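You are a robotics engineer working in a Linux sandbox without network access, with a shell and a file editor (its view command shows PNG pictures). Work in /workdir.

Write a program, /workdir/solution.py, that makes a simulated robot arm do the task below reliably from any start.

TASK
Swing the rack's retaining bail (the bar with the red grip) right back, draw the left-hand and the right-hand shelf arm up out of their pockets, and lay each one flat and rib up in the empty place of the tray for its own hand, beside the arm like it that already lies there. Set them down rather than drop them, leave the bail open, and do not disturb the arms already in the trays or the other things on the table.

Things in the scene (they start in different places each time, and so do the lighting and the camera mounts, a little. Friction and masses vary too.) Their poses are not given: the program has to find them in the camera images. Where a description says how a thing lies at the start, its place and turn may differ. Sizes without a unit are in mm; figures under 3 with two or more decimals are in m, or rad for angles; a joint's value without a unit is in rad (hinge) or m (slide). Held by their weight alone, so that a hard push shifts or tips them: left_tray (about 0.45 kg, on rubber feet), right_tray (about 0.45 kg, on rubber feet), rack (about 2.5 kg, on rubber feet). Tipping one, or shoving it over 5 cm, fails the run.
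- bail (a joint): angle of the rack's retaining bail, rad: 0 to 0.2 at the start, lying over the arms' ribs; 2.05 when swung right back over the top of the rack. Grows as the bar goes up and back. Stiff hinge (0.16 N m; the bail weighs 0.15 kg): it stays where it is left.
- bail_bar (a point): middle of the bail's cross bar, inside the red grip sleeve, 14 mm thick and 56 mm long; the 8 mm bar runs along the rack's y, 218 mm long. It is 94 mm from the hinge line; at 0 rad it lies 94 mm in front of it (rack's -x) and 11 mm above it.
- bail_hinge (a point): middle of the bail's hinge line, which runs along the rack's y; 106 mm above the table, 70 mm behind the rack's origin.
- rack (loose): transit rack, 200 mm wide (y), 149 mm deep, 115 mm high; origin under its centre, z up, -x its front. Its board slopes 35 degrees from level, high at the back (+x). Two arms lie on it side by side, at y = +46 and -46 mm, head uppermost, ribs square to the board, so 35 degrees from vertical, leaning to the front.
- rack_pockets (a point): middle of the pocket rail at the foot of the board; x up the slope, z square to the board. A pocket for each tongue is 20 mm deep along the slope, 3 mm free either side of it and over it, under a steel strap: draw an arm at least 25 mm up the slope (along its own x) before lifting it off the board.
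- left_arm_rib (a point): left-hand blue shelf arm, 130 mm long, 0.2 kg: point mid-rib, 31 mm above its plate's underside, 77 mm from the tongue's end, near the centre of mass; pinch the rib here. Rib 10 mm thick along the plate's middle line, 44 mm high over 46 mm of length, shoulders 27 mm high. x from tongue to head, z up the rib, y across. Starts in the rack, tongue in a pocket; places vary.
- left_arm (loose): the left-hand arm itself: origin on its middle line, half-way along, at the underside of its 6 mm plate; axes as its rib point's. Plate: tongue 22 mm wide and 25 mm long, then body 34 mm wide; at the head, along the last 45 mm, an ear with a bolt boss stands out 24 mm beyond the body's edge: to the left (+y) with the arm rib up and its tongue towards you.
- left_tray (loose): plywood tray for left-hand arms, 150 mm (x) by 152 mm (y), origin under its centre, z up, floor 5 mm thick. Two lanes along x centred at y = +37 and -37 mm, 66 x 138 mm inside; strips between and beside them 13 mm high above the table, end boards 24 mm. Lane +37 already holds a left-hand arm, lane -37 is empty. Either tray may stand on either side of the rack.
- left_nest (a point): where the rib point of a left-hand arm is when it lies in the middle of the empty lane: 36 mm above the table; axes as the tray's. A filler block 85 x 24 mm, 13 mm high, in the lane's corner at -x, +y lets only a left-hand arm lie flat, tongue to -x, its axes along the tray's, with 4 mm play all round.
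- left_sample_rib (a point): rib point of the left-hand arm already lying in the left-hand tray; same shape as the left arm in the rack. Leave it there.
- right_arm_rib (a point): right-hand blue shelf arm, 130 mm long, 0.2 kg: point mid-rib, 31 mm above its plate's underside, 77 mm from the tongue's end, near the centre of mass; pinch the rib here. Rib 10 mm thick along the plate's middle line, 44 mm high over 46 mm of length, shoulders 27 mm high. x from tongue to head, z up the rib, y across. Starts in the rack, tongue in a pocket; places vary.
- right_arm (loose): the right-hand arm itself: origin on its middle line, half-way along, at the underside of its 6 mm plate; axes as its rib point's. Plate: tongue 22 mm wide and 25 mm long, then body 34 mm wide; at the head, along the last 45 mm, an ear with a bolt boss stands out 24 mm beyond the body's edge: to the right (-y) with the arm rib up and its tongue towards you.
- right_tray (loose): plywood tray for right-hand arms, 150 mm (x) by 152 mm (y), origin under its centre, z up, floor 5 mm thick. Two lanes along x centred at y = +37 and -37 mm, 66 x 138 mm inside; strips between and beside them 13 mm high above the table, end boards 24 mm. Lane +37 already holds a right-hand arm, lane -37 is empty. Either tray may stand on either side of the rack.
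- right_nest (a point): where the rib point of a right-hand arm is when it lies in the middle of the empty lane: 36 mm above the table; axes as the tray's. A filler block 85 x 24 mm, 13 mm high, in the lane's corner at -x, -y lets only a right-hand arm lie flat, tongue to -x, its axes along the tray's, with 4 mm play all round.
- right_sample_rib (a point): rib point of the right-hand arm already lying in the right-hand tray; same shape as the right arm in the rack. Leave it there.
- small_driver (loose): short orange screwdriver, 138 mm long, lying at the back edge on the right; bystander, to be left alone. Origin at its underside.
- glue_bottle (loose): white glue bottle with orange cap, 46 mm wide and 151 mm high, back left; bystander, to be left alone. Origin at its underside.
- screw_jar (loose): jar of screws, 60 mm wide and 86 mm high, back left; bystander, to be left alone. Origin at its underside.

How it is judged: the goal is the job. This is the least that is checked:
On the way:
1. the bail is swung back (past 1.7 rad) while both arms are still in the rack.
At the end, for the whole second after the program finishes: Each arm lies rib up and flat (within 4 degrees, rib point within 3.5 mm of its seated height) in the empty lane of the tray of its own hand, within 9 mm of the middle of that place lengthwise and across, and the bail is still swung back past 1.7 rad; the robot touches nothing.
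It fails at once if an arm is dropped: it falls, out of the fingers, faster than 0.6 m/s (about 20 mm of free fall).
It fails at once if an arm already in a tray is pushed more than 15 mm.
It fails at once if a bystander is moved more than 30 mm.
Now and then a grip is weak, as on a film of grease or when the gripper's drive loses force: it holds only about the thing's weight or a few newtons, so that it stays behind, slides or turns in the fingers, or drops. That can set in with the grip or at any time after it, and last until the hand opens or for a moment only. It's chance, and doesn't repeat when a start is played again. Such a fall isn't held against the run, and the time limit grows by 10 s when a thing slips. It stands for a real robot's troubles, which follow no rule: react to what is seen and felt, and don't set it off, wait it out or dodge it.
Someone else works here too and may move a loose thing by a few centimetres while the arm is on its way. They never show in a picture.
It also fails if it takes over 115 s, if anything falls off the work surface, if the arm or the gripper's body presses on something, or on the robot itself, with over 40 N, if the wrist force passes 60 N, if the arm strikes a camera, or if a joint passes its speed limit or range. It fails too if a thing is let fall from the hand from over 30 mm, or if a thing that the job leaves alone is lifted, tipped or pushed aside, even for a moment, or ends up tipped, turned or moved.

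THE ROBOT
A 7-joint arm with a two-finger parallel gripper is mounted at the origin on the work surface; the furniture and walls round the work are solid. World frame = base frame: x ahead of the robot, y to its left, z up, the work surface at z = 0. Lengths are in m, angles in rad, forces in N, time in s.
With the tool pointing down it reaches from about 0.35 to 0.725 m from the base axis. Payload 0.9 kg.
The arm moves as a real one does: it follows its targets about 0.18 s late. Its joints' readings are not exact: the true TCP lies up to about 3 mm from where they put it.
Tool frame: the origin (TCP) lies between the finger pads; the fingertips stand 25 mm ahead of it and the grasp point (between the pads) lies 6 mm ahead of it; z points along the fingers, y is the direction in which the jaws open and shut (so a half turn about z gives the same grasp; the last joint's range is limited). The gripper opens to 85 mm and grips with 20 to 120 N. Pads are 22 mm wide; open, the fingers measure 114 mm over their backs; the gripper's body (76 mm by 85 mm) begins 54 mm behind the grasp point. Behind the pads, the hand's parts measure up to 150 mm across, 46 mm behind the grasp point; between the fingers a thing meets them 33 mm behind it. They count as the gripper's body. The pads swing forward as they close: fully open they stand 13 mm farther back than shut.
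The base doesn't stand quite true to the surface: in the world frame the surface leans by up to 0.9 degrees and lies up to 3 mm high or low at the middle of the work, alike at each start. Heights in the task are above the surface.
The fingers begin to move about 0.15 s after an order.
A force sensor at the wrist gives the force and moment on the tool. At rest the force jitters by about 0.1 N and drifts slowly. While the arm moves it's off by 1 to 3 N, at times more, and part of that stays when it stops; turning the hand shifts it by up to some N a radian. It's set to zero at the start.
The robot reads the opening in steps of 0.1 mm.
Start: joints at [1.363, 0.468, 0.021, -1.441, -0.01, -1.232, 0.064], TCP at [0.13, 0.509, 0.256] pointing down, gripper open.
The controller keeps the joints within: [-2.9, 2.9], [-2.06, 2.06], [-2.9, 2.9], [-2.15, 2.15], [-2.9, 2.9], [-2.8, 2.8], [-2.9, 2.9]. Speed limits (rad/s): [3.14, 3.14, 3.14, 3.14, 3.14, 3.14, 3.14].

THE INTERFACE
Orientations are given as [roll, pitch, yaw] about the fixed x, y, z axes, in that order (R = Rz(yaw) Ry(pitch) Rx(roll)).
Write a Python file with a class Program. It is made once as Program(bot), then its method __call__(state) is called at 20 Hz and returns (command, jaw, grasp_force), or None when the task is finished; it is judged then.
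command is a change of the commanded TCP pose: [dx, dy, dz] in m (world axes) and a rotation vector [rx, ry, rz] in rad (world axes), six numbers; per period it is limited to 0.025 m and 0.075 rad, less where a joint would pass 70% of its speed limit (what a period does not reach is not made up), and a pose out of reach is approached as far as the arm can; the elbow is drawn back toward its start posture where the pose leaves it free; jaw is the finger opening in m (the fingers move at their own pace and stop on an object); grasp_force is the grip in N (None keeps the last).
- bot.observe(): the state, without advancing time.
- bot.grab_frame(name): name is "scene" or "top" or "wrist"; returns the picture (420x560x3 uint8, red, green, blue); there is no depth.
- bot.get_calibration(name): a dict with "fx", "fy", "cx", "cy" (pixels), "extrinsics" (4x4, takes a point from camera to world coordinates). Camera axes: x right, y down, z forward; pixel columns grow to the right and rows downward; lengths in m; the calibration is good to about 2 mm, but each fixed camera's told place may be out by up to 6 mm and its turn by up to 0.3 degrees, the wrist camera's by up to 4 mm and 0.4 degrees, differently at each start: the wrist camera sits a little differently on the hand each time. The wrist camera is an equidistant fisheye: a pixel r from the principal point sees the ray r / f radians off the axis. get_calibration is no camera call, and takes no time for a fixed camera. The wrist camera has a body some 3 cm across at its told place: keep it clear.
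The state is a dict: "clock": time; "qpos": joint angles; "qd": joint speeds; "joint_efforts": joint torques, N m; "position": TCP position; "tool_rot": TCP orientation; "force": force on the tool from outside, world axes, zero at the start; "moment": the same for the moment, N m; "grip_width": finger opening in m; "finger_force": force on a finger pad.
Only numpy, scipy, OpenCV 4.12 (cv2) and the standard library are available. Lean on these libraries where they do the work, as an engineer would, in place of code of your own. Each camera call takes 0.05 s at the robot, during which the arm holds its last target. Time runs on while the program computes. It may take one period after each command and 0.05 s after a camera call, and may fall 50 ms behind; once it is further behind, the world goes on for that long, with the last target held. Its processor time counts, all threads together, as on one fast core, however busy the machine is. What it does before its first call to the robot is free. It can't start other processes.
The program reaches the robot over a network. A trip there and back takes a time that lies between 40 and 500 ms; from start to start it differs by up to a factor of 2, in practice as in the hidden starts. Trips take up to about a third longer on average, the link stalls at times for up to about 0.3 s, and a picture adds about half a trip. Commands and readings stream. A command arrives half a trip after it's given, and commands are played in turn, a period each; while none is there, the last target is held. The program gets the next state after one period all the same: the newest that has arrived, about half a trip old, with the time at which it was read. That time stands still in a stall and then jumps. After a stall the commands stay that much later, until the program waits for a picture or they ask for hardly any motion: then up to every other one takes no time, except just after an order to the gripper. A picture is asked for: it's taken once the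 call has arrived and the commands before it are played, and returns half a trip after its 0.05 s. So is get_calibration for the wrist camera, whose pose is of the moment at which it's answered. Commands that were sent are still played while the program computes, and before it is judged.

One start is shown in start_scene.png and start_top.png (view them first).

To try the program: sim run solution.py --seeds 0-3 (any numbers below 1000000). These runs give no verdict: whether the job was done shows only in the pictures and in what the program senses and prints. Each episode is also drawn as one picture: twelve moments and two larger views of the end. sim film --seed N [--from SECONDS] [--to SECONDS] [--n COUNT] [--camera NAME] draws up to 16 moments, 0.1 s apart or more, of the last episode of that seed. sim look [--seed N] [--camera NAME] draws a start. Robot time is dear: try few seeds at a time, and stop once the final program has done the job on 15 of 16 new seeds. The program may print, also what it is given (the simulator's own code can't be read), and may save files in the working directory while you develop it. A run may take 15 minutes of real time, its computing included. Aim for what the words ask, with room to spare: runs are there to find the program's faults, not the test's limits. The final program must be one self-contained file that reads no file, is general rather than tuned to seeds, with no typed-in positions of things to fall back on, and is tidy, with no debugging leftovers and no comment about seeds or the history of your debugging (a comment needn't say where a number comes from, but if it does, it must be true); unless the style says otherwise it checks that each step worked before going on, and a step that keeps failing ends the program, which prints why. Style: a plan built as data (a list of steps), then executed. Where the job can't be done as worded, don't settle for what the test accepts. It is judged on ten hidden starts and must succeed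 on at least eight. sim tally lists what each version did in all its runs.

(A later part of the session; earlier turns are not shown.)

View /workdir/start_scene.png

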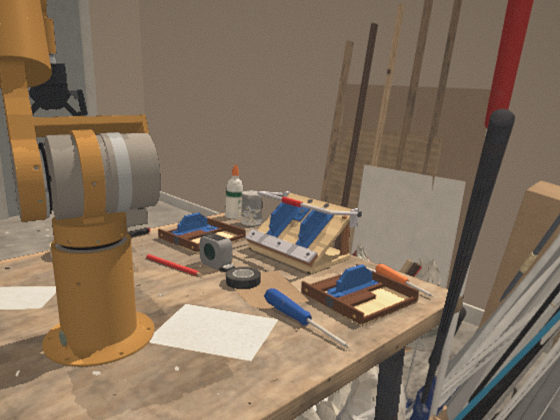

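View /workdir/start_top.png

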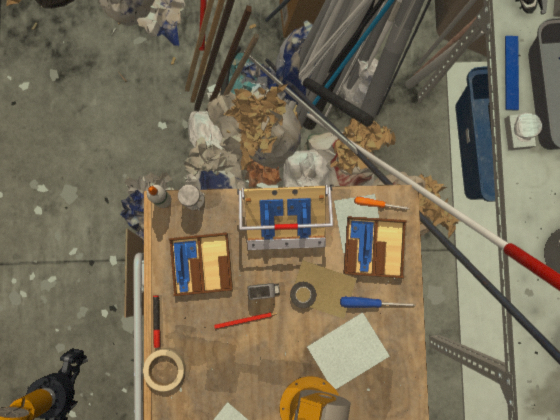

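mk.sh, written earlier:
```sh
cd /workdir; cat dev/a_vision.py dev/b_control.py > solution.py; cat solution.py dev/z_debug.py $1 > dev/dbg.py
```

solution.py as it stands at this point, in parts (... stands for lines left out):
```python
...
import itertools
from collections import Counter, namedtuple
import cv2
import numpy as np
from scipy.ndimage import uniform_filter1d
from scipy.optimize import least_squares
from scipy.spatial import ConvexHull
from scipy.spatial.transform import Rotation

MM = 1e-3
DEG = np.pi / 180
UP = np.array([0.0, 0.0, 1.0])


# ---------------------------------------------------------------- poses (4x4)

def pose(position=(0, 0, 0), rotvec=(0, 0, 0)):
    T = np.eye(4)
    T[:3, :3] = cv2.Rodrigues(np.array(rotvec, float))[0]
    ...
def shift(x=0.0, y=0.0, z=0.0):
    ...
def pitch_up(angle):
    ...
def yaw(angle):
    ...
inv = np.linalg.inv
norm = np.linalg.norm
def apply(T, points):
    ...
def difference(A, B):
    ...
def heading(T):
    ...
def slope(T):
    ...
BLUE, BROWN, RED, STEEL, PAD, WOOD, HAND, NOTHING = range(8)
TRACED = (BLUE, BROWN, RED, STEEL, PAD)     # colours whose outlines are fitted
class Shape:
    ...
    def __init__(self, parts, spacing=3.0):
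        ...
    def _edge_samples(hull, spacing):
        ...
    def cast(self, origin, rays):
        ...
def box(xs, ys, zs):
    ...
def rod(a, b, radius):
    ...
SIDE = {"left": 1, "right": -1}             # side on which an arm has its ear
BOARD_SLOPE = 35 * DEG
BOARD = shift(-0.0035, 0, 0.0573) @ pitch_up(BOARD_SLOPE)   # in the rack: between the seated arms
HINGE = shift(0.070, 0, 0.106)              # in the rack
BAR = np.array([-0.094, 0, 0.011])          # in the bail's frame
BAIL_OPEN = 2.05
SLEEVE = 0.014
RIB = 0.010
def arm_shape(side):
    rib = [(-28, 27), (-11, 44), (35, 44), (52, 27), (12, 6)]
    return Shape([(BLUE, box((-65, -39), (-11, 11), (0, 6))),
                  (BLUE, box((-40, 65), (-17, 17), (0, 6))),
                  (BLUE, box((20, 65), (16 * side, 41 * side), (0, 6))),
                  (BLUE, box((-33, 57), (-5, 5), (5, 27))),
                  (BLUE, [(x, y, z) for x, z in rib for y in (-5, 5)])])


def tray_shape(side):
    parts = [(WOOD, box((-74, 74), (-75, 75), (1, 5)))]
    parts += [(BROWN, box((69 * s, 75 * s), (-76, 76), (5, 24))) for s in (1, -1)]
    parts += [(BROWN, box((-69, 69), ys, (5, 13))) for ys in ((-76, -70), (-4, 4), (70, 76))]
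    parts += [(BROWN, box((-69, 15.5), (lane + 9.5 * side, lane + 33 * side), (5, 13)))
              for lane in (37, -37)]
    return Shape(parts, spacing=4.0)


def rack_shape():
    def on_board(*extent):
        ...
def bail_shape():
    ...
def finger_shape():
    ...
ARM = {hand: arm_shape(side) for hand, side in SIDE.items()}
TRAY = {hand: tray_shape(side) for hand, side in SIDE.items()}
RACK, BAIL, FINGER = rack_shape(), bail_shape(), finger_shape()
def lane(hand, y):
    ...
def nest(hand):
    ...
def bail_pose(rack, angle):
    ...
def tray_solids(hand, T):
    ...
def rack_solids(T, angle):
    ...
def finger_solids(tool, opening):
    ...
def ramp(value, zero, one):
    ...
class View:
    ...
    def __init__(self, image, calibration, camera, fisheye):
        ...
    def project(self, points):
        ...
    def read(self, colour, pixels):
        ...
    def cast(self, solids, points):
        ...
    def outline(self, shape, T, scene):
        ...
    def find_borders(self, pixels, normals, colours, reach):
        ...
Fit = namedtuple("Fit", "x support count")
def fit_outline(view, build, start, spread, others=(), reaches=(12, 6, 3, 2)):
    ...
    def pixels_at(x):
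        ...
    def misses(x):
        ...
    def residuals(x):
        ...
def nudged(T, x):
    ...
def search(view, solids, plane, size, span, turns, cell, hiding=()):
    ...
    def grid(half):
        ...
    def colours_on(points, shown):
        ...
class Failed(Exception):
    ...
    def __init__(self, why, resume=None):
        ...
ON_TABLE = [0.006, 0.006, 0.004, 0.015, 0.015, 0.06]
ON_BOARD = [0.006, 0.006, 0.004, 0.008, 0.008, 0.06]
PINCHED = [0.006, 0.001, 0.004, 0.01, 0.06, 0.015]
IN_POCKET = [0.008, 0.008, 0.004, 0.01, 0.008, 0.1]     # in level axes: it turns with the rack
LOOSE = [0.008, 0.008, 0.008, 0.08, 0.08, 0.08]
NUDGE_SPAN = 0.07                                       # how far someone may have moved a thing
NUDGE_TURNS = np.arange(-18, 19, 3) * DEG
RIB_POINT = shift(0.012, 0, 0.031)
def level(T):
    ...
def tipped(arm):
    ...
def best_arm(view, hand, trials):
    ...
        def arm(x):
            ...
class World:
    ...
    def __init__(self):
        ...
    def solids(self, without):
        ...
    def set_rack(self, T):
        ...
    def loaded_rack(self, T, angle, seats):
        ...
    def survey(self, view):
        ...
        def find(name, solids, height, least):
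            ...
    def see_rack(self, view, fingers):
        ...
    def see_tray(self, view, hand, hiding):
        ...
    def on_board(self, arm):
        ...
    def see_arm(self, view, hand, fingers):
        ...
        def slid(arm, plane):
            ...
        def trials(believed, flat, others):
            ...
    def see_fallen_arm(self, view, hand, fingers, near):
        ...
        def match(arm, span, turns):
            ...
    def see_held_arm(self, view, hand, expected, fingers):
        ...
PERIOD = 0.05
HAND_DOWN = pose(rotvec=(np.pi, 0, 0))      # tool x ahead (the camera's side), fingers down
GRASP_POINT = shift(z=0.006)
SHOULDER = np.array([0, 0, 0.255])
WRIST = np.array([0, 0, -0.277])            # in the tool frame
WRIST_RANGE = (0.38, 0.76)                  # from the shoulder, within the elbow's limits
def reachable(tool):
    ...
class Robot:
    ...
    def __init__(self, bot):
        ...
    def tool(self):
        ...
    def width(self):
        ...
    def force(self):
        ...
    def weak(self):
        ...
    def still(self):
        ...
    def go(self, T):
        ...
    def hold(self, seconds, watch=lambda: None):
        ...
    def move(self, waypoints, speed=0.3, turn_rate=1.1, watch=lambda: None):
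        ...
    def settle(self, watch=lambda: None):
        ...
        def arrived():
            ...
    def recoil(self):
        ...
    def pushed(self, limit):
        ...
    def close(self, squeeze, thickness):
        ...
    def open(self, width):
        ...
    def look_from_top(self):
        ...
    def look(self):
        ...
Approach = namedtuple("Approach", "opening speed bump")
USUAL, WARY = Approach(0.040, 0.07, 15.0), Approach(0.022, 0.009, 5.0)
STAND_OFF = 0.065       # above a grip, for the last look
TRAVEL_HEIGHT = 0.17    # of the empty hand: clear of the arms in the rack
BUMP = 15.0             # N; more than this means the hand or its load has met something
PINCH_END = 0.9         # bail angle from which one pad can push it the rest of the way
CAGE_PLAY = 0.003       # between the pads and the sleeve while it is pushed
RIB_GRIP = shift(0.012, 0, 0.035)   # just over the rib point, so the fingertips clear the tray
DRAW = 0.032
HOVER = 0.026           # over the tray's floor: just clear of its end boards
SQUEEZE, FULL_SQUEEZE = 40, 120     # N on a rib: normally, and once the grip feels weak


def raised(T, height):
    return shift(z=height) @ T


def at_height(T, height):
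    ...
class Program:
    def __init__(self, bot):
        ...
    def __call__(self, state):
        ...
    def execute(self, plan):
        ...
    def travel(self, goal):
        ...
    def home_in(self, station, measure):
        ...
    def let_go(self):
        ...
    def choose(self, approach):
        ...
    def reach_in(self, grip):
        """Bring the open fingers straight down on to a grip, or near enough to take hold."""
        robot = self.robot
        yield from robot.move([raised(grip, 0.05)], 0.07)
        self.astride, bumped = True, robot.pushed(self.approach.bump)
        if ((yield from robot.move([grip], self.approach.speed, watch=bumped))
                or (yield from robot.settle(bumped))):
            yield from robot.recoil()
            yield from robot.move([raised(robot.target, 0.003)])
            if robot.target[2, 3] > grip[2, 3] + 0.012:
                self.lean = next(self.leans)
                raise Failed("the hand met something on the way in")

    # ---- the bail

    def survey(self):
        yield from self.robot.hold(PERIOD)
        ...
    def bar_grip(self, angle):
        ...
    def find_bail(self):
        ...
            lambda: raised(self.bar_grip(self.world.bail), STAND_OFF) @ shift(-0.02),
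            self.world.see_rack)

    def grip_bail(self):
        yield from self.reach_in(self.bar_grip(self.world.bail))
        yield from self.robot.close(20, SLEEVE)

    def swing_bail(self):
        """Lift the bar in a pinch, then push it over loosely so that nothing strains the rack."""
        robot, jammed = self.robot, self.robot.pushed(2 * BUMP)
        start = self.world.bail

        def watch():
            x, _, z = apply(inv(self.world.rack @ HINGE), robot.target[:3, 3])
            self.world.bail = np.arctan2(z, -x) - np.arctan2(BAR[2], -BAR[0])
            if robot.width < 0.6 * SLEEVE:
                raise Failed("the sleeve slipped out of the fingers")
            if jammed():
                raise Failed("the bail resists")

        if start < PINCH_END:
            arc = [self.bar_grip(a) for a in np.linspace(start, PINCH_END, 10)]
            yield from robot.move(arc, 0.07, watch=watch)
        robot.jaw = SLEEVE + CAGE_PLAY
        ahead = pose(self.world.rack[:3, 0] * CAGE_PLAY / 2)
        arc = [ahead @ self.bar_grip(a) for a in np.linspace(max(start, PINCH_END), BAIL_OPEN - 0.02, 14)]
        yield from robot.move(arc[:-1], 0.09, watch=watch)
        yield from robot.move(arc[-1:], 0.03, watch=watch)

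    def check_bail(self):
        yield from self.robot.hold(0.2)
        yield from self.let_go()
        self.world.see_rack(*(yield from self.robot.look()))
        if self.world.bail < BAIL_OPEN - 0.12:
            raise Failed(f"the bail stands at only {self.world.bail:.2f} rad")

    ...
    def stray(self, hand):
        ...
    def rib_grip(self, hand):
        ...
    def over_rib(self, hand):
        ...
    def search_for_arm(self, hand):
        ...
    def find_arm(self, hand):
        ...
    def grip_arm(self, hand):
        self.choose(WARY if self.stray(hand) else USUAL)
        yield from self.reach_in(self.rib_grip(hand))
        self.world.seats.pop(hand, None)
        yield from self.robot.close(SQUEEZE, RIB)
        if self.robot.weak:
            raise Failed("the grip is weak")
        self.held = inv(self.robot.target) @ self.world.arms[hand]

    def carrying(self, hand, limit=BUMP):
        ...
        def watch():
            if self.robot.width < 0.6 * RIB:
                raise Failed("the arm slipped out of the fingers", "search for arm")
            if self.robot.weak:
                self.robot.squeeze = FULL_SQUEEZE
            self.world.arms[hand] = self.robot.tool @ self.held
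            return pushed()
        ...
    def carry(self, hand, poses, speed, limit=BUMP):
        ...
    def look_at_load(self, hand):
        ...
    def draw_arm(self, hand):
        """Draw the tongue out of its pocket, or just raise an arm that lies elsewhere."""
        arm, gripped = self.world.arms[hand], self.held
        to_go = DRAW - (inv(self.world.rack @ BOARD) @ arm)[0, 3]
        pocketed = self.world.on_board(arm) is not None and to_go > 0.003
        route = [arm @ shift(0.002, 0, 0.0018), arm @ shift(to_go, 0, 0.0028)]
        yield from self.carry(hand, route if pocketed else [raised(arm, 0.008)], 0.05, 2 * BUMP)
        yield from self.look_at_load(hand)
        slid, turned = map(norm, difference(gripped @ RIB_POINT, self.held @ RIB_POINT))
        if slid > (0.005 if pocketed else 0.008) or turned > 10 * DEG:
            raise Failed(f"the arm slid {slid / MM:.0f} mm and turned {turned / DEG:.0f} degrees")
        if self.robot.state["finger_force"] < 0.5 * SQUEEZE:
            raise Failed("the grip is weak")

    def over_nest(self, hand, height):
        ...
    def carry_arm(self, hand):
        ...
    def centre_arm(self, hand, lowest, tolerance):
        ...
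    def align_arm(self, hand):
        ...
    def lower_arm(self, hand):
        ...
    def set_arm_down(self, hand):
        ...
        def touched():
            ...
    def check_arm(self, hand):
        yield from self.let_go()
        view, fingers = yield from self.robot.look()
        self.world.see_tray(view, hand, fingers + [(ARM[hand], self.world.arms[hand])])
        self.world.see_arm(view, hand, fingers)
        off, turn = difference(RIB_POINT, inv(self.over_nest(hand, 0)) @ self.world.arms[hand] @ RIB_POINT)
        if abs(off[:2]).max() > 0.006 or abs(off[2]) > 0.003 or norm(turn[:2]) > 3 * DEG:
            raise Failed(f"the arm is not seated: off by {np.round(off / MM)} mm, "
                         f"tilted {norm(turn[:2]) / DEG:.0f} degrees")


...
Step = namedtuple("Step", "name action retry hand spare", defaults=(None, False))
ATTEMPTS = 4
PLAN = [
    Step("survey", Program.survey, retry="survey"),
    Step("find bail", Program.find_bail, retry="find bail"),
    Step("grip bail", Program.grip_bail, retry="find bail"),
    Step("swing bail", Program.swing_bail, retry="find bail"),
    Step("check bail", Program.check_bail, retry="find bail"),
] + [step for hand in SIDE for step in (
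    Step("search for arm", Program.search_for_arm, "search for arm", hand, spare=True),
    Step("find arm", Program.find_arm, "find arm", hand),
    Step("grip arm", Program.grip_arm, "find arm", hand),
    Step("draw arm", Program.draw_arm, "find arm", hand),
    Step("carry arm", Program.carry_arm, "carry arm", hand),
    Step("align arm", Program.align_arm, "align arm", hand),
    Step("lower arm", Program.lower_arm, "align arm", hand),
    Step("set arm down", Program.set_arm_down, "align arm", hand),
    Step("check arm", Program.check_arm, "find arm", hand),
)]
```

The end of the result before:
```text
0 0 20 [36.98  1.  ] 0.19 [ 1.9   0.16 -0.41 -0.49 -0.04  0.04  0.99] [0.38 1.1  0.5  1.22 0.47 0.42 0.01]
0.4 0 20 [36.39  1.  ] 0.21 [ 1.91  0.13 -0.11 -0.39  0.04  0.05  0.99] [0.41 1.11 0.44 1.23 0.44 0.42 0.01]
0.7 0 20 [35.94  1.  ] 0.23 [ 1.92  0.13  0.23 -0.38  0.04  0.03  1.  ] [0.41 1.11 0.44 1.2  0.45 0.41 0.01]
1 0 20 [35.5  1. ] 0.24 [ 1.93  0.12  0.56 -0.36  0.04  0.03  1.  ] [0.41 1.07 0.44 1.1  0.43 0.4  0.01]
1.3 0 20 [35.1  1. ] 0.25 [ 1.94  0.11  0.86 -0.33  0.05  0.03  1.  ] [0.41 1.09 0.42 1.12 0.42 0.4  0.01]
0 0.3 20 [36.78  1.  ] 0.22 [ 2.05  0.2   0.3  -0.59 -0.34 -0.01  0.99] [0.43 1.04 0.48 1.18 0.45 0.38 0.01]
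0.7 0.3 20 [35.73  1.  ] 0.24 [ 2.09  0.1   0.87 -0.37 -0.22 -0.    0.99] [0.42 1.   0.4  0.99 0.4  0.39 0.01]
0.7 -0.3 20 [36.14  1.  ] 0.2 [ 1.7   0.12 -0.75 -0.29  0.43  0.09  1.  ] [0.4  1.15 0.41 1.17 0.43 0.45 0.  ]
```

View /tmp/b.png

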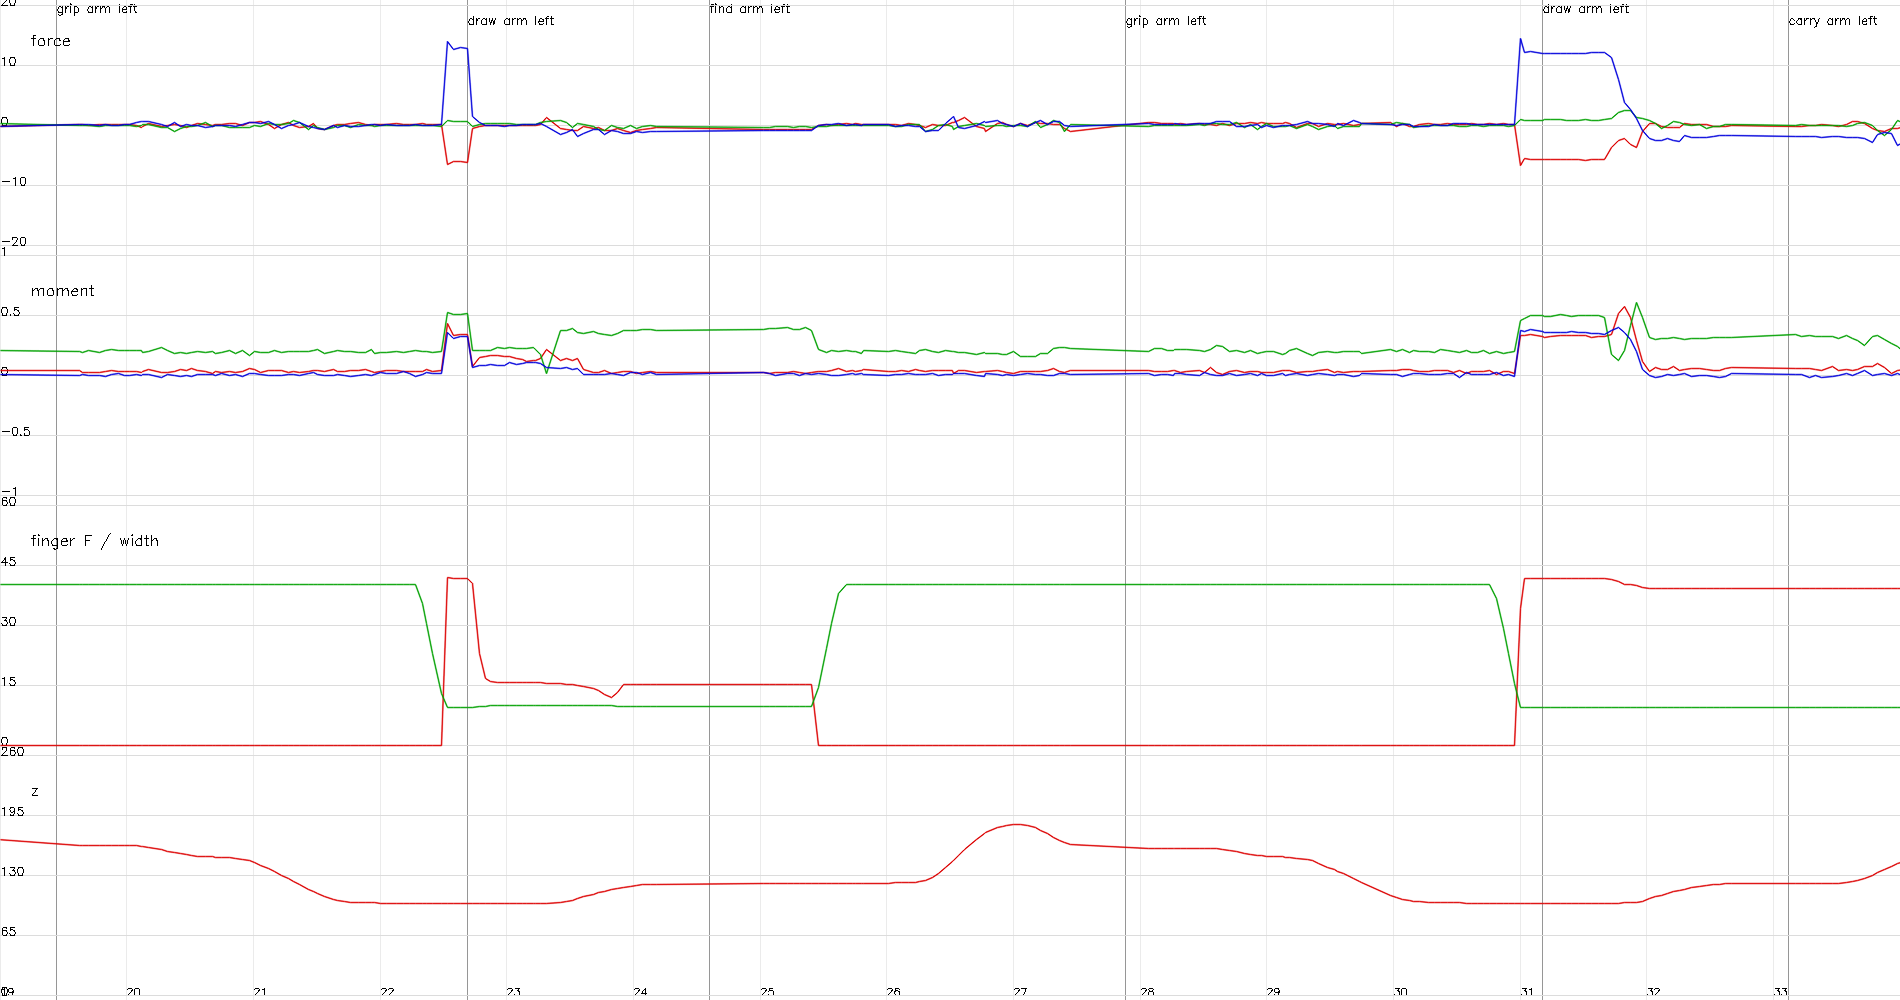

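```bash
cd /workdir && python3 - <<'E'
def rep(a,b):
    global s
    assert s.count(a)==1,a
    s=s.replace(a,b)
s=open('dev/a_vision.py').read()
rep("UP = np.array([0.0, 0.0, 1.0])\n","")
rep('''def rod(''','''def bevelled_box(xs, ys, zs):
    corners = box(xs, ys, zs)
    inward = np.sign(corners.mean(0) - corners)
    return np.vstack([corners + inward * (1 - axis) for axis in np.eye(3)])


def rod(''')
a=s.index("    return Shape([(BLUE, box((-65");b=s.index("def tray_shape")
s=s[:a]+'''    return Shape([(BLUE, bevelled_box((-65, -38), (-11, 11), (0, 6))),
                  (BLUE, bevelled_box((-40, 65), (-17, 17), (0, 6))),
                  (BLUE, bevelled_box((20, 65), (12 * side, 41 * side), (0, 6))),
                  (BLUE, bevelled_box((-33, 57), (-5, 5), (3, 27))),
                  (BLUE, [(x, y, z) for x, z in rib for y in (-5, 5)])])


'''+s[b:]
open('dev/a_vision.py','w').write(s)
s=open('dev/b_control.py').read()
rep("SQUEEZE, FULL_SQUEEZE = 40, 120     # N on a rib: normally, and once the grip feels weak\n","")
rep("close(SQUEEZE, RIB)","close(40, RIB)")
rep('''            if self.robot.weak:
                self.robot.squeeze = FULL_SQUEEZE
''','')
rep('''if self.robot.state["finger_force"] < 0.5 * SQUEEZE:''','if self.robot.weak:')
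rep('''                raise Failed("the hand met something on the way in")
''','''                raise Failed("the hand met something on the way in")
        else:
            short, skew = map(norm, difference(robot.tool, grip))
            if short > 0.004 or skew > 3 * DEG:
                raise Failed("the hand did not arrive at the grip")
''')
a=s.index("    def swing_bail(");b=s.index("    def check_bail(")
s=s[:a]+'''    def swing_to(self, angle, speed, play=0.0):
        robot, world = self.robot, self.world
        jammed = robot.pushed(1.5 * BUMP)

        def watch():
            if robot.width < 0.6 * SLEEVE:
                raise Failed("the sleeve slipped out of the fingers")
            return jammed()

        ahead = pose(world.rack[:3, 0] * play / 2)
        arc = [ahead @ self.bar_grip(a) for a in np.linspace(world.bail, angle, 12)]
        world.bail = angle                  # if it stays behind, look for it from above this
        if (yield from robot.move(arc, speed, watch=watch)):
            yield from robot.recoil()
            raise Failed("the bail resists")

    def swing_bail(self):
        """Lift the bar in a pinch, then push it over loosely so that nothing strains the rack."""
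        if self.world.bail < PINCH_END:
            yield from self.swing_to(PINCH_END, 0.05)
        self.robot.jaw = SLEEVE + CAGE_PLAY
        if self.world.bail < BAIL_OPEN - 0.12:
            yield from self.swing_to(BAIL_OPEN - 0.12, 0.09, CAGE_PLAY)
        yield from self.swing_to(BAIL_OPEN - 0.02, 0.03, CAGE_PLAY)

'''+s[b:]
rep('''        if abs(off[:2]).max() > 0.006 or abs(off[2]) > 0.003 or norm(turn[:2]) > 3 * DEG:
''','''        if np.any(abs(off) > (0.006, 0.006, 0.003)) or np.any(abs(turn[:2]) > (4 * DEG, 2.5 * DEG)):
''')
open('dev/b_control.py','w').write(s)
E
sh dev/mk.sh; cat dev/b_control.py; awk 'length>100{print FILENAME": "FNR}' solution.py
```

```text


class Failed(Exception):
    """A step did not work; `resume` names the step to go back to, if not its usual one."""

    def __init__(self, why, resume=None):
        super().__init__(why)
        self.resume = resume


# ---------------------------------------------------------------- where things are

# How far a pose (x, y, z, roll, pitch, yaw in the thing's own axes) may be from its guess.
ON_TABLE = [0.006, 0.006, 0.004, 0.015, 0.015, 0.06]
ON_BOARD = [0.006, 0.006, 0.004, 0.008, 0.008, 0.06]
PINCHED = [0.006, 0.001, 0.004, 0.01, 0.06, 0.015]
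IN_POCKET = [0.008, 0.008, 0.004, 0.01, 0.008, 0.1]     # in level axes: it turns with the rack
LOOSE = [0.008, 0.008, 0.008, 0.08, 0.08, 0.08]

NUDGE_SPAN = 0.07                                       # how far someone may have moved a thing
NUDGE_TURNS = np.arange(-18, 19, 3) * DEG
RIB_POINT = shift(0.012, 0, 0.031)


def level(T):
    """The frame at T's origin with T's heading and z straight up."""
    return pose(T[:3, 3]) @ yaw(heading(T))


def tipped(arm):
    """The pose itself, then the same with one edge or another resting on something."""
    yield arm
    for roll, pitch in ((0.3, 0), (-0.3, 0), (0, 0.2), (0, -0.2), (0.6, 0), (-0.6, 0), (0, -0.45)):
        yield arm @ pose((0, 0, 0.012), (roll, pitch, 0))


def best_arm(view, hand, trials):
    """Fit an arm from each (guess, spread, other solids), likeliest first, until one fits well.

    Returns the support and the pose.
    """
    best = 0.0, None
    for guess, spread, others in trials:
        axes = level(guess @ RIB_POINT) if spread is IN_POCKET else guess @ RIB_POINT

        def arm(x):
            return nudged(axes, x) @ inv(axes) @ guess

        fit = fit_outline(view, lambda x: [(ARM[hand], arm(x))], np.zeros(6), spread, others,
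                          (16, 8, 4, 2))
        if fit.count >= 30 and fit.support > best[0] + 0.07:
            best = fit.support, arm(fit.x)
        if best[0] > 0.88:
            break
    return best


class World:
    """The believed poses of the rack, the trays and the two arms, kept up from pictures."""

    def __init__(self):
        self.rack, self.bail = None, 0.1
        self.trays, self.arms = {}, {}
        self.seats = {}                     # arms still untouched in the rack: pose in it

    def solids(self, without):
        named = {"rack": rack_solids(self.rack, self.bail)}
        for hand in SIDE:
            named[hand] = [(ARM[hand], self.arms[hand])]
            named[hand + " tray"] = tray_solids(hand, self.trays[hand])
        return [s for name, group in named.items() if name not in without for s in group]

    def set_rack(self, T):
        self.rack = T
        self.arms.update({hand: T @ seat for hand, seat in self.seats.items()})

    def loaded_rack(self, T, angle, seats):
        return rack_solids(T, angle) + [(ARM[hand], T @ seat) for hand, seat in seats.items()]

    def survey(self, view):
        """Find everything roughly, anywhere in front of the robot."""
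        middle = shift(0.45)

        def find(name, solids, height, least):
            score, motion = search(view, solids, middle @ shift(z=height), 0.115, 0.45,
                                   np.arange(-40, 41, 4) * DEG, 0.003)
            if score < least:
                raise Failed(f"no {name} in the top picture (match {score:.2f})")
            return score, motion @ middle

        for hand in SIDE:
            self.trays[hand] = find(hand + " tray", tray_solids(hand, middle), 0.013, 0.6)[1]
        if norm(difference(*self.trays.values())[0]) < 0.14:
            raise Failed("cannot tell the two trays apart")
        layouts = [{hand: BOARD @ shift(y=y * SIDE[hand]) for hand in SIDE} for y in (-0.046, 0.046)]
        found = [find("rack", self.loaded_rack(middle, self.bail, seats), 0.085, 0.0)
                 for seats in layouts]
        best = int(found[1][0] > found[0][0])
        if found[best][0] < 0.6:
            raise Failed("no rack in the top picture")
        self.seats = layouts[best]
        self.set_rack(found[best][1])

    def see_rack(self, view, fingers):
        """Measure the loaded rack and the angle of its bail."""
        _, motion = search(view, self.loaded_rack(self.rack, self.bail, self.seats),
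                           self.rack @ shift(z=0.075), 0.1, NUDGE_SPAN, NUDGE_TURNS, 0.002, fingers)
        rack = motion @ self.rack
        angles = np.arange(0, BAIL_OPEN + 0.1, 0.05)
        sleeve = BAR + box((-0.004, 0, 0.004), (-0.02, 0, 0.02), (0,))
        pixels = np.array([view.project(apply(bail_pose(rack, a), sleeve)) for a in angles])
        red = np.nan_to_num(view.read(RED, pixels)).mean(1)
        if red.max() < 0.3:
            raise Failed("the bail's red grip is not in sight")
        angle = np.median(angles[red > 0.9 * red.max()])
        fit = fit_outline(view, lambda x: self.loaded_rack(nudged(rack, x), angle + x[6], self.seats),
                          np.zeros(7), ON_TABLE + [0.2], fingers, (16, 10, 6, 3, 2))
        if fit.support < 0.45:
            raise Failed(f"the rack does not match the picture (support {fit.support:.2f})")
        self.set_rack(nudged(rack, fit.x))
        self.bail = angle + fit.x[6]

    def see_tray(self, view, hand, hiding):
        tray = self.trays[hand]
        _, motion = search(view, tray_solids(hand, tray), tray @ shift(z=0.012), 0.09,
                           NUDGE_SPAN, NUDGE_TURNS, 0.002, hiding)
        tray = motion @ tray
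        fit = fit_outline(view, lambda x: [(TRAY[hand], nudged(tray, x))], np.zeros(6), ON_TABLE,
                          hiding + tray_solids(hand, tray)[1:])
        if fit.support < 0.55 or fit.count < 50:
            raise Failed(f"the {hand} tray does not match the picture (support {fit.support:.2f})")
        self.trays[hand] = nudged(tray, fit.x)

    def on_board(self, arm):
        """The pose flat on the rack's board that is nearest to `arm`, or None if none is near."""
        local = inv(self.rack @ BOARD) @ arm
        x, y, z = local[:3, 3]
        if -0.02 < x < 0.1 and abs(y) < 0.1 and abs(z) < 0.012 and local[2, 2] > np.cos(12 * DEG):
            return self.rack @ BOARD @ shift(x, y) @ yaw(heading(local))
        return None

    def see_arm(self, view, hand, fingers):
        """Measure an arm near its believed pose: it may have slid, or its stand been moved."""
        def slid(arm, plane):
            return search(view, [(ARM[hand], arm)], plane @ shift(z=0.006), 0.075, NUDGE_SPAN,
                          NUDGE_TURNS, 0.002, fingers)[1] @ arm

        def trials(believed, flat, others):
            if flat is not None:
                yield slid(flat, flat), ON_BOARD, others
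            yield believed, LOOSE, others
            for arm in tipped(slid(believed, level(believed))):
                yield arm, LOOSE, others

        if hand in self.seats:
            rough, to_rack = slid(self.arms[hand], level(self.arms[hand])), inv(self.seats[hand])
            if norm(difference(self.arms[hand], rough)[0]) > 0.008:     # the rack has been moved
                support, arm = best_arm(view, hand, [(rough, IN_POCKET, fingers + [(RACK, rough @ to_rack)])])
                if support > 0.65:
                    self.set_rack(level(arm @ to_rack))
        support, arm = best_arm(view, hand, trials(self.arms[hand], self.on_board(self.arms[hand]),
                                                   fingers + self.solids(without=[hand])))
        if support < 0.65:
            raise Failed(f"the {hand} arm is not where expected (support {support:.2f})",
                         "search for arm")
        self.arms[hand] = arm

    def see_fallen_arm(self, view, hand, fingers, near):
        """Look for an arm lying rib up, on the table, a tray or the rack, round a place."""
        others = fingers + self.solids(without=[hand])
        hiding = fingers + [solid for solid in others if solid[0] in ARM.values()]
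        planes = [(shift(*near[:2], 0.008), 0.15), (self.rack @ BOARD @ shift(0.01), 0.09)]

        def match(arm, span, turns):
            score, motion = search(view, [(ARM[hand], arm)], arm @ shift(z=0.006), 0.075, span,
                                   turns * DEG, 0.003, hiding)
            return score, motion @ arm

        rough = [match(plane @ yaw(turn * DEG), span, np.arange(-36, 37, 8))[1]
                 for plane, span in planes for turn in (-80, 0, 80)]
        fine = sorted((match(arm, 0.024, np.arange(-12, 13, 3)) for arm in rough), key=lambda m: -m[0])
        support, arm = best_arm(view, hand, ((guess, LOOSE, others)
                                             for _, arm in fine[:2] for guess in tipped(arm)))
        if support > 0.65:
            self.arms[hand] = arm
        return support > 0.65

    def see_held_arm(self, view, hand, expected, fingers):
        """Measure an arm between the pads, where it can only slide or turn in their plane."""
        others = fingers + [solid for solid in self.solids(without=[hand]) if solid[0] in ARM.values()]
        slips = itertools.product((0, -0.015, -0.03), (0, -0.012), (0, -0.25, 0.25, -0.5))
        support, arm = best_arm(view, hand, (
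            (expected @ RIB_POINT @ shift(x, 0, z) @ pitch_up(turn) @ inv(RIB_POINT), PINCHED, others)
            for x, z, turn in slips))
        if support < 0.6:
            raise Failed(f"the held arm does not match the picture (support {support:.2f})")
        self.arms[hand] = arm


# ---------------------------------------------------------------- the robot

PERIOD = 0.05
HAND_DOWN = pose(rotvec=(np.pi, 0, 0))      # tool x ahead (the camera's side), fingers down
GRASP_POINT = shift(z=0.006)
SHOULDER = np.array([0, 0, 0.255])
WRIST = np.array([0, 0, -0.277])            # in the tool frame
WRIST_RANGE = (0.38, 0.76)                  # from the shoulder, within the elbow's limits


def reachable(tool):
    """The nearest pose that the elbow allows, got by leaning the hand about its jaw axis."""
    for lean in sorted(np.arange(-30, 31) * DEG, key=abs):
        T = tool @ GRASP_POINT @ pitch_up(lean) @ inv(GRASP_POINT)
        if WRIST_RANGE[0] < norm(apply(T, WRIST) - SHOULDER) < WRIST_RANGE[1]:
            return T
    raise Failed("the place is out of reach")


class Robot:
    """Motion, gripper and camera primitives; the generators yield one command per period."""

    def __init__(self, bot):
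        self.bot, self.state = bot, bot.observe()
        self.target, self.jaw, self.squeeze = self.tool, 0.085, 20
        self.lens = bot.get_calibration("wrist")
        self.mount = inv(self.tool) @ self.lens["extrinsics"]
        self.mount_errors = []

    @property
    def tool(self):
        return pose(self.state["position"], Rotation.from_euler("xyz", self.state["tool_rot"]).as_rotvec())

    @property
    def width(self):
        return self.state["grip_width"]

    @property
    def force(self):
        return np.array(self.state["force"])

    @property
    def weak(self):
        return self.state["finger_force"] < 0.5 * self.squeeze

    @property
    def still(self):
        return np.abs(self.state["qd"]).max() < 0.015

    def go(self, T):
        command = np.concatenate(difference(self.target, T))
        self.target = T
        yield command, self.jaw, self.squeeze

    def hold(self, seconds, watch=lambda: None):
        for _ in range(round(seconds / PERIOD)):
            if watch():
                return True
            yield from self.go(self.target)
        return False

    def move(self, waypoints, speed=0.3, turn_rate=1.1, watch=lambda: None):
        """Pass smoothly through the waypoints; stop early, returning True, if watch() says so."""
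        start = self.target
        knots = np.array([np.concatenate(difference(start, T)) for T in [start, *waypoints]])
        legs = np.diff(knots, axis=0)
        times = np.cumsum([0, *np.maximum(norm(legs[:, :3], axis=1) / speed,
                                          norm(legs[:, 3:], axis=1) / turn_rate) + 1e-6])
        clock = np.arange(-3, times[-1] / PERIOD + 5) * PERIOD
        path = np.column_stack([np.interp(clock, times, column) for column in knots.T])
        for width in (5, 5):
            path = uniform_filter1d(path, width, axis=0, mode="nearest")
        for row in path:
            if watch():
                return True
            T = pose(rotvec=row[3:]) @ start
            T[:3, 3] = start[:3, 3] + row[:3]
            yield from self.go(T)
        return False

    def settle(self, watch=lambda: None):
        """Wait until the readings, which come late, show the arm at rest on its target."""
        def arrived():
            return self.still and norm(self.tool[:3, 3] - self.target[:3, 3]) < 0.0015
        yield from self.hold(0.3, watch)
        yield from self.hold(1.5, lambda: watch() or arrived())
        return watch()

    def recoil(self):
        """Jump back to the pose of the latest reading, undoing what was sent since."""
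        yield from self.go(self.tool)
        yield from self.settle()
        self.target = self.tool

    def pushed(self, limit):
        """A watch that tells when the force has changed by more than `limit` from now."""
        rest = self.force
        return lambda: norm(self.force - rest) > limit

    def close(self, squeeze, thickness):
        self.jaw, self.squeeze = 0.0, squeeze
        yield from self.hold(2.5, lambda: self.width < thickness + 0.002)
        yield from self.hold(0.6, lambda: not self.weak)
        yield from self.hold(0.15)
        if abs(self.width - thickness) > 0.003:
            raise Failed(f"the fingers closed to {self.width / MM:.1f} mm, not {thickness / MM:.0f}")

    def open(self, width):
        self.jaw = width
        if not (yield from self.hold(3.0, lambda: self.width > width - 0.004)):
            raise Failed("the fingers do not open")

    def look_from_top(self):
        lens = self.bot.get_calibration("top")
        return View(self.bot.grab_frame("top"), lens, lens["extrinsics"], fisheye=False)

    def look(self):
        """A wrist picture taken at rest, and the fingers as they stand in it."""
        yield from self.hold(0.4)
        for _ in range(3):
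            image = self.bot.grab_frame("wrist")
            self.state = self.bot.observe()
            if self.still:
                break
            yield from self.settle()
        self.target = tool = self.tool
        view = View(image, self.lens, tool @ self.mount, fisheye=True)
        # The pads, seen while they are apart, show how the camera really sits on the hand.
        if self.width > 0.03:
            fit = fit_outline(view, lambda x: finger_solids(tool @ shift(*x), self.width),
                              np.zeros(3), [0.003] * 3)
            if fit.support > 0.7:
                self.mount_errors.append(fit.x)
        if self.mount_errors:
            view.camera = tool @ shift(*-np.median(self.mount_errors, axis=0)) @ self.mount
        return view, finger_solids(tool, self.width)
< truncated lines 336-360 >
...T, height - T[2, 3])


class Program:
    def __init__(self, bot):
        self.robot, self.world = Robot(bot), World()
        self.approach = USUAL
        self.astride = False                # the fingers are down round the sleeve or a rib
        self.held = None                    # pose of the gripped arm in the tool frame
        self.leans = itertools.cycle(np.array([0, -15, 15]) * DEG)
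        self.lean = next(self.leans)        # of the hand on a stray arm; changed after a collision
        self.commands = self.execute(PLAN)

    def __call__(self, state):
        self.robot.state = state
        return next(self.commands, None)

    def execute(self, plan):
        places = {(step.name, step.hand): i for i, step in enumerate(plan)}
        failures, index = Counter(), 0
        while index < len(plan):
            step = plan[index]
            try:
                goto = yield from step.action(self, *filter(None, [step.hand]))
                index = places[goto, step.hand] if goto else index + 1
                while index < len(plan) and plan[index].spare:
                    index += 1
            except Failed as failure:
                label = " ".join(filter(None, [step.name, step.hand]))
                print(f"{self.robot.state['clock']:.1f} s, {label}: {failure}")
                failures[step] += 1
                if failures[step] >= ATTEMPTS:
                    print(f"Stopping: '{label}' failed {ATTEMPTS} times.")
                    return
                index = places[failure.resume or step.retry, step.hand]
        print("Done: the bail is open and both arms were seen seated in their trays.")

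    # ---- shared moves

    def travel(self, goal):
        """Take the empty hand to a pose: up, across and down."""
        here = self.robot.target
        if norm((goal - here)[:2, 3]) < 0.06:
            route = [goal]
        else:
            height = max(here[2, 3], goal[2, 3], TRAVEL_HEIGHT)
            route = [at_height(here, height), at_height(goal, height), goal]
        yield from self.robot.move(route)

    def home_in(self, station, measure):
        """Go to station() and measure from there, again while that moves the station."""
        for _ in range(3):
            before = station()
            yield from self.travel(before)
            measure(*(yield from self.robot.look()))
            moved, turned = map(norm, difference(before, station()))
            if moved < 0.018 and turned < 6 * DEG:
                return
        raise Failed("the measurements do not settle")

    def let_go(self):
        """If the fingers stand round something, open them and rise clear of it."""
        if self.astride:
            yield from self.robot.open(self.approach.opening)
            yield from self.robot.move([raised(self.robot.target, STAND_OFF)], 0.15)
        self.astride, self.held = False, None

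    def choose(self, approach):
        self.approach, self.robot.jaw = approach, approach.opening

    def reach_in(self, grip):
        """Bring the open fingers straight down on to a grip, or near enough to take hold."""
        robot = self.robot
        yield from robot.move([raised(grip, 0.05)], 0.07)
        self.astride, bumped = True, robot.pushed(self.approach.bump)
        if ((yield from robot.move([grip], self.approach.speed, watch=bumped))
                or (yield from robot.settle(bumped))):
            yield from robot.recoil()
            yield from robot.move([raised(robot.target, 0.003)])
            if robot.target[2, 3] > grip[2, 3] + 0.012:
                self.lean = next(self.leans)
                raise Failed("the hand met something on the way in")
        else:
            short, skew = map(norm, difference(robot.tool, grip))
            if short > 0.004 or skew > 3 * DEG:
                raise Failed("the hand did not arrive at the grip")

    # ---- the bail

    def survey(self):
        yield from self.robot.hold(PERIOD)
        self.world.survey(self.robot.look_from_top())

    def bar_grip(self, angle):
        """Fingers straight down astride the sleeve, with the jaws across it."""
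        rack = self.world.rack
        bar = apply(bail_pose(rack, angle), BAR)
        rolled = 0.55 * SLEEVE * min(angle, 1.45)       # the rising sleeve rolls down the pad
        return raised(pose(bar) @ yaw(heading(rack) + np.pi / 2) @ HAND_DOWN, rolled - 0.005)

    def find_bail(self):
        yield from self.let_go()
        self.choose(USUAL)
        yield from self.home_in(
            lambda: raised(self.bar_grip(self.world.bail), STAND_OFF) @ shift(-0.02),
            self.world.see_rack)

    def grip_bail(self):
        yield from self.reach_in(self.bar_grip(self.world.bail))
        yield from self.robot.close(20, SLEEVE)

    def swing_to(self, angle, speed, play=0.0):
        robot, world = self.robot, self.world
        jammed = robot.pushed(1.5 * BUMP)

        def watch():
            if robot.width < 0.6 * SLEEVE:
                raise Failed("the sleeve slipped out of the fingers")
            return jammed()

        ahead = pose(world.rack[:3, 0] * play / 2)
        arc = [ahead @ self.bar_grip(a) for a in np.linspace(world.bail, angle, 12)]
        world.bail = angle                  # if it stays behind, look for it from above this
        if (yield from robot.move(arc, speed, watch=watch)):
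            yield from robot.recoil()
            raise Failed("the bail resists")

    def swing_bail(self):
        """Lift the bar in a pinch, then push it over loosely so that nothing strains the rack."""
        if self.world.bail < PINCH_END:
            yield from self.swing_to(PINCH_END, 0.05)
        self.robot.jaw = SLEEVE + CAGE_PLAY
        if self.world.bail < BAIL_OPEN - 0.12:
            yield from self.swing_to(BAIL_OPEN - 0.12, 0.09, CAGE_PLAY)
        yield from self.swing_to(BAIL_OPEN - 0.02, 0.03, CAGE_PLAY)

    def check_bail(self):
        yield from self.robot.hold(0.2)
        yield from self.let_go()
        self.world.see_rack(*(yield from self.robot.look()))
        if self.world.bail < BAIL_OPEN - 0.12:
            raise Failed(f"the bail stands at only {self.world.bail:.2f} rad")

    # ---- the arms

    def stray(self, hand):
        return self.world.on_board(self.world.arms[hand]) is None

    def rib_grip(self, hand):
        """Pinch the rib with the hand leaning half as much as the arm, which the elbow allows
        both in the rack and, leaning the other way, in the tray."""
        arm = self.world.arms[hand]
        higher, lean = (0.004, self.lean) if self.stray(hand) else (0, 0)
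        return reachable(arm @ RIB_GRIP @ shift(z=higher) @ pitch_up(lean - slope(arm) / 2)
                         @ HAND_DOWN @ inv(GRASP_POINT))

    def over_rib(self, hand):
        return reachable(raised(self.rib_grip(hand), STAND_OFF) @ shift(-0.015))

    def search_for_arm(self, hand):
        """Find an arm that has fallen; one that fell into its place only needs checking."""
        self.world.seats.pop(hand, None)
        last = self.world.arms[hand][:3, 3]
        yield from self.let_go()
        self.choose(USUAL)
        for near in (last, last - (0.12, 0, 0)):
            yield from self.travel(reachable(shift(near[0] - 0.04, near[1], 0.19) @ HAND_DOWN))
            view, fingers = yield from self.robot.look()
            if self.world.see_fallen_arm(view, hand, fingers, near):
                break
        else:
            raise Failed("the arm is not to be seen lying rib up")
        if norm(difference(self.over_nest(hand, 0), self.world.arms[hand])[0]) < 0.012:
            yield from self.travel(self.over_rib(hand))
            return "check arm"
        return "find arm"

    def find_arm(self, hand):
        yield from self.let_go()
        self.choose(USUAL)
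        yield from self.home_in(lambda: self.over_rib(hand),
                                lambda view, fingers: self.world.see_arm(view, hand, fingers))

    def grip_arm(self, hand):
        self.choose(WARY if self.stray(hand) else USUAL)
        yield from self.reach_in(self.rib_grip(hand))
        self.world.seats.pop(hand, None)
        yield from self.robot.close(40, RIB)
        if self.robot.weak:
            raise Failed("the grip is weak")
        self.held = inv(self.robot.target) @ self.world.arms[hand]

    def carrying(self, hand, limit=BUMP):
        """A watch for moves with an arm in the hand; it tells when the arm meets something."""
        pushed = self.robot.pushed(limit)

        def watch():
            if self.robot.width < 0.6 * RIB:
                raise Failed("the arm slipped out of the fingers", "search for arm")
            self.world.arms[hand] = self.robot.tool @ self.held
            return pushed()
        return watch

    def carry(self, hand, poses, speed, limit=BUMP):
        """Move the gripped arm through the poses; on meeting something, go back and fail."""
        route = [reachable(T @ inv(self.held)) for T in poses]
        if (yield from self.robot.move(route, speed, 0.8, self.carrying(hand, limit))):
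            yield from self.robot.recoil()
            raise Failed("the arm met something")

    def look_at_load(self, hand):
        """Measure how the arm sits in the fingers; returns the view and what hides the table."""
        view, fingers = yield from self.robot.look()
        self.carrying(hand)()
        self.world.see_held_arm(view, hand, self.robot.tool @ self.held, fingers)
        self.held = inv(self.robot.tool) @ self.world.arms[hand]
        return view, fingers + [(ARM[hand], self.world.arms[hand])]

    def draw_arm(self, hand):
        """Draw the tongue out of its pocket, or just raise an arm that lies elsewhere."""
        arm, gripped = self.world.arms[hand], self.held
        to_go = DRAW - (inv(self.world.rack @ BOARD) @ arm)[0, 3]
        pocketed = self.world.on_board(arm) is not None and to_go > 0.003
        route = [arm @ shift(0.002, 0, 0.0018), arm @ shift(to_go, 0, 0.0028)]
        yield from self.carry(hand, route if pocketed else [raised(arm, 0.008)], 0.05, 2 * BUMP)
        yield from self.look_at_load(hand)
        slid, turned = map(norm, difference(gripped @ RIB_POINT, self.held @ RIB_POINT))
        if slid > (0.005 if pocketed else 0.008) or turned > 10 * DEG:
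            raise Failed(f"the arm slid {slid / MM:.0f} mm and turned {turned / DEG:.0f} degrees")
        if self.robot.weak:
            raise Failed("the grip is weak")

    def over_nest(self, hand, height):
        return self.world.trays[hand] @ nest(hand) @ shift(z=height)

    def carry_arm(self, hand):
        """Lift, level the arm in front of the open bail, and take it low over to its tray."""
        world = self.world
        arm, goal = world.arms[hand], self.over_nest(hand, 0.062)
        span = apply(inv(world.rack), [arm[:3, 3], goal[:3, 3]])[:, 1]      # along the rack's y
        over_rack = np.clip(span, -0.15, 0.15)
        height, across = 0.08, []
        if over_rack[0] != over_rack[1]:
            crossing = any(span.min() < seat[1, 3] < span.max() for seat in world.seats.values())
            height = 0.135 if crossing else 0.112
            across = [world.rack @ shift(-0.03, y, height) for y in over_rack]
        if world.on_board(arm) is not None:
            lift = arm @ shift(z=0.028)
        else:
            lift = at_height(arm, max(height, arm[2, 3] + 0.03))
        yield from self.carry(hand, [lift, *across, at_height(goal, 0.082), goal], 0.22)

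    def centre_arm(self, hand, lowest, tolerance):
        """Measure arm and tray in one picture, and correct until the arm is over its place."""
        for _ in range(3):
            view, hiding = yield from self.look_at_load(hand)
            self.world.see_tray(view, hand, hiding)
            local = inv(self.over_nest(hand, 0)) @ self.world.arms[hand]
            centred = self.over_nest(hand, max(local[2, 3], lowest))
            ends = np.array([(-0.065, 0, 0), (0.065, 0, 0)])
            if abs(apply(local, ends) - ends)[:, :2].max() < tolerance:
                return centred
            yield from self.carry(hand, [centred], 0.1)
        raise Failed("the arm will not stay over its place")

    def align_arm(self, hand):
        centred = yield from self.centre_arm(hand, HOVER, 0.02)
        yield from self.carry(hand, [centred, self.over_nest(hand, HOVER)], 0.1)

    def lower_arm(self, hand):
        yield from self.centre_arm(hand, HOVER, 0.004)
        yield from self.carry(hand, [self.over_nest(hand, h) for h in (HOVER - 0.003, 0.003)], 0.04)

    def set_arm_down(self, hand):
        """Creep down until the tray takes the arm's weight."""
        yield from self.robot.settle()
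        robot, lost = self.robot, self.carrying(hand)
        rest = robot.force[2]

        def touched():
            return lost() or robot.force[2] - rest > 1.5

        if not (yield from robot.move([raised(robot.target, -0.007)], 0.003, watch=touched)):
            if not (yield from robot.hold(1.0, touched)):
                raise Failed("the arm does not touch the tray")

    def check_arm(self, hand):
        yield from self.let_go()
        view, fingers = yield from self.robot.look()
        self.world.see_tray(view, hand, fingers + [(ARM[hand], self.world.arms[hand])])
        self.world.see_arm(view, hand, fingers)
        off, turn = difference(RIB_POINT, inv(self.over_nest(hand, 0)) @ self.world.arms[hand] @ RIB_POINT)
        if np.any(abs(off) > (0.006, 0.006, 0.003)) or np.any(abs(turn[:2]) > (4 * DEG, 2.5 * DEG)):
            raise Failed(f"the arm is not seated: off by {np.round(off / MM)} mm, "
                         f"tilted {norm(turn[:2]) / DEG:.0f} degrees")


# `retry` is the step to go back to on failure; a `spare` step is only ever gone back to.
Step = namedtuple("Step", "name action retry hand spare", defaults=(None, False))
ATTEMPTS = 4
PLAN = [
    Step("survey", Program.survey, retry="survey"),
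    Step("find bail", Program.find_bail, retry="find bail"),
    Step("grip bail", Program.grip_bail, retry="find bail"),
    Step("swing bail", Program.swing_bail, retry="find bail"),
    Step("check bail", Program.check_bail, retry="find bail"),
] + [step for hand in SIDE for step in (
    Step("search for arm", Program.search_for_arm, "search for arm", hand, spare=True),
    Step("find arm", Program.find_arm, "find arm", hand),
    Step("grip arm", Program.grip_arm, "find arm", hand),
    Step("draw arm", Program.draw_arm, "find arm", hand),
    Step("carry arm", Program.carry_arm, "carry arm", hand),
    Step("align arm", Program.align_arm, "align arm", hand),
    Step("lower arm", Program.lower_arm, "align arm", hand),
    Step("set arm down", Program.set_arm_down, "align arm", hand),
    Step("check arm", Program.check_arm, "find arm", hand),
)]
solution.py: 230
solution.py: 465
solution.py: 486
solution.py: 528
solution.py: 551
solution.py: 560
solution.py: 563
solution.py: 601
solution.py: 675
solution.py: 1021
```

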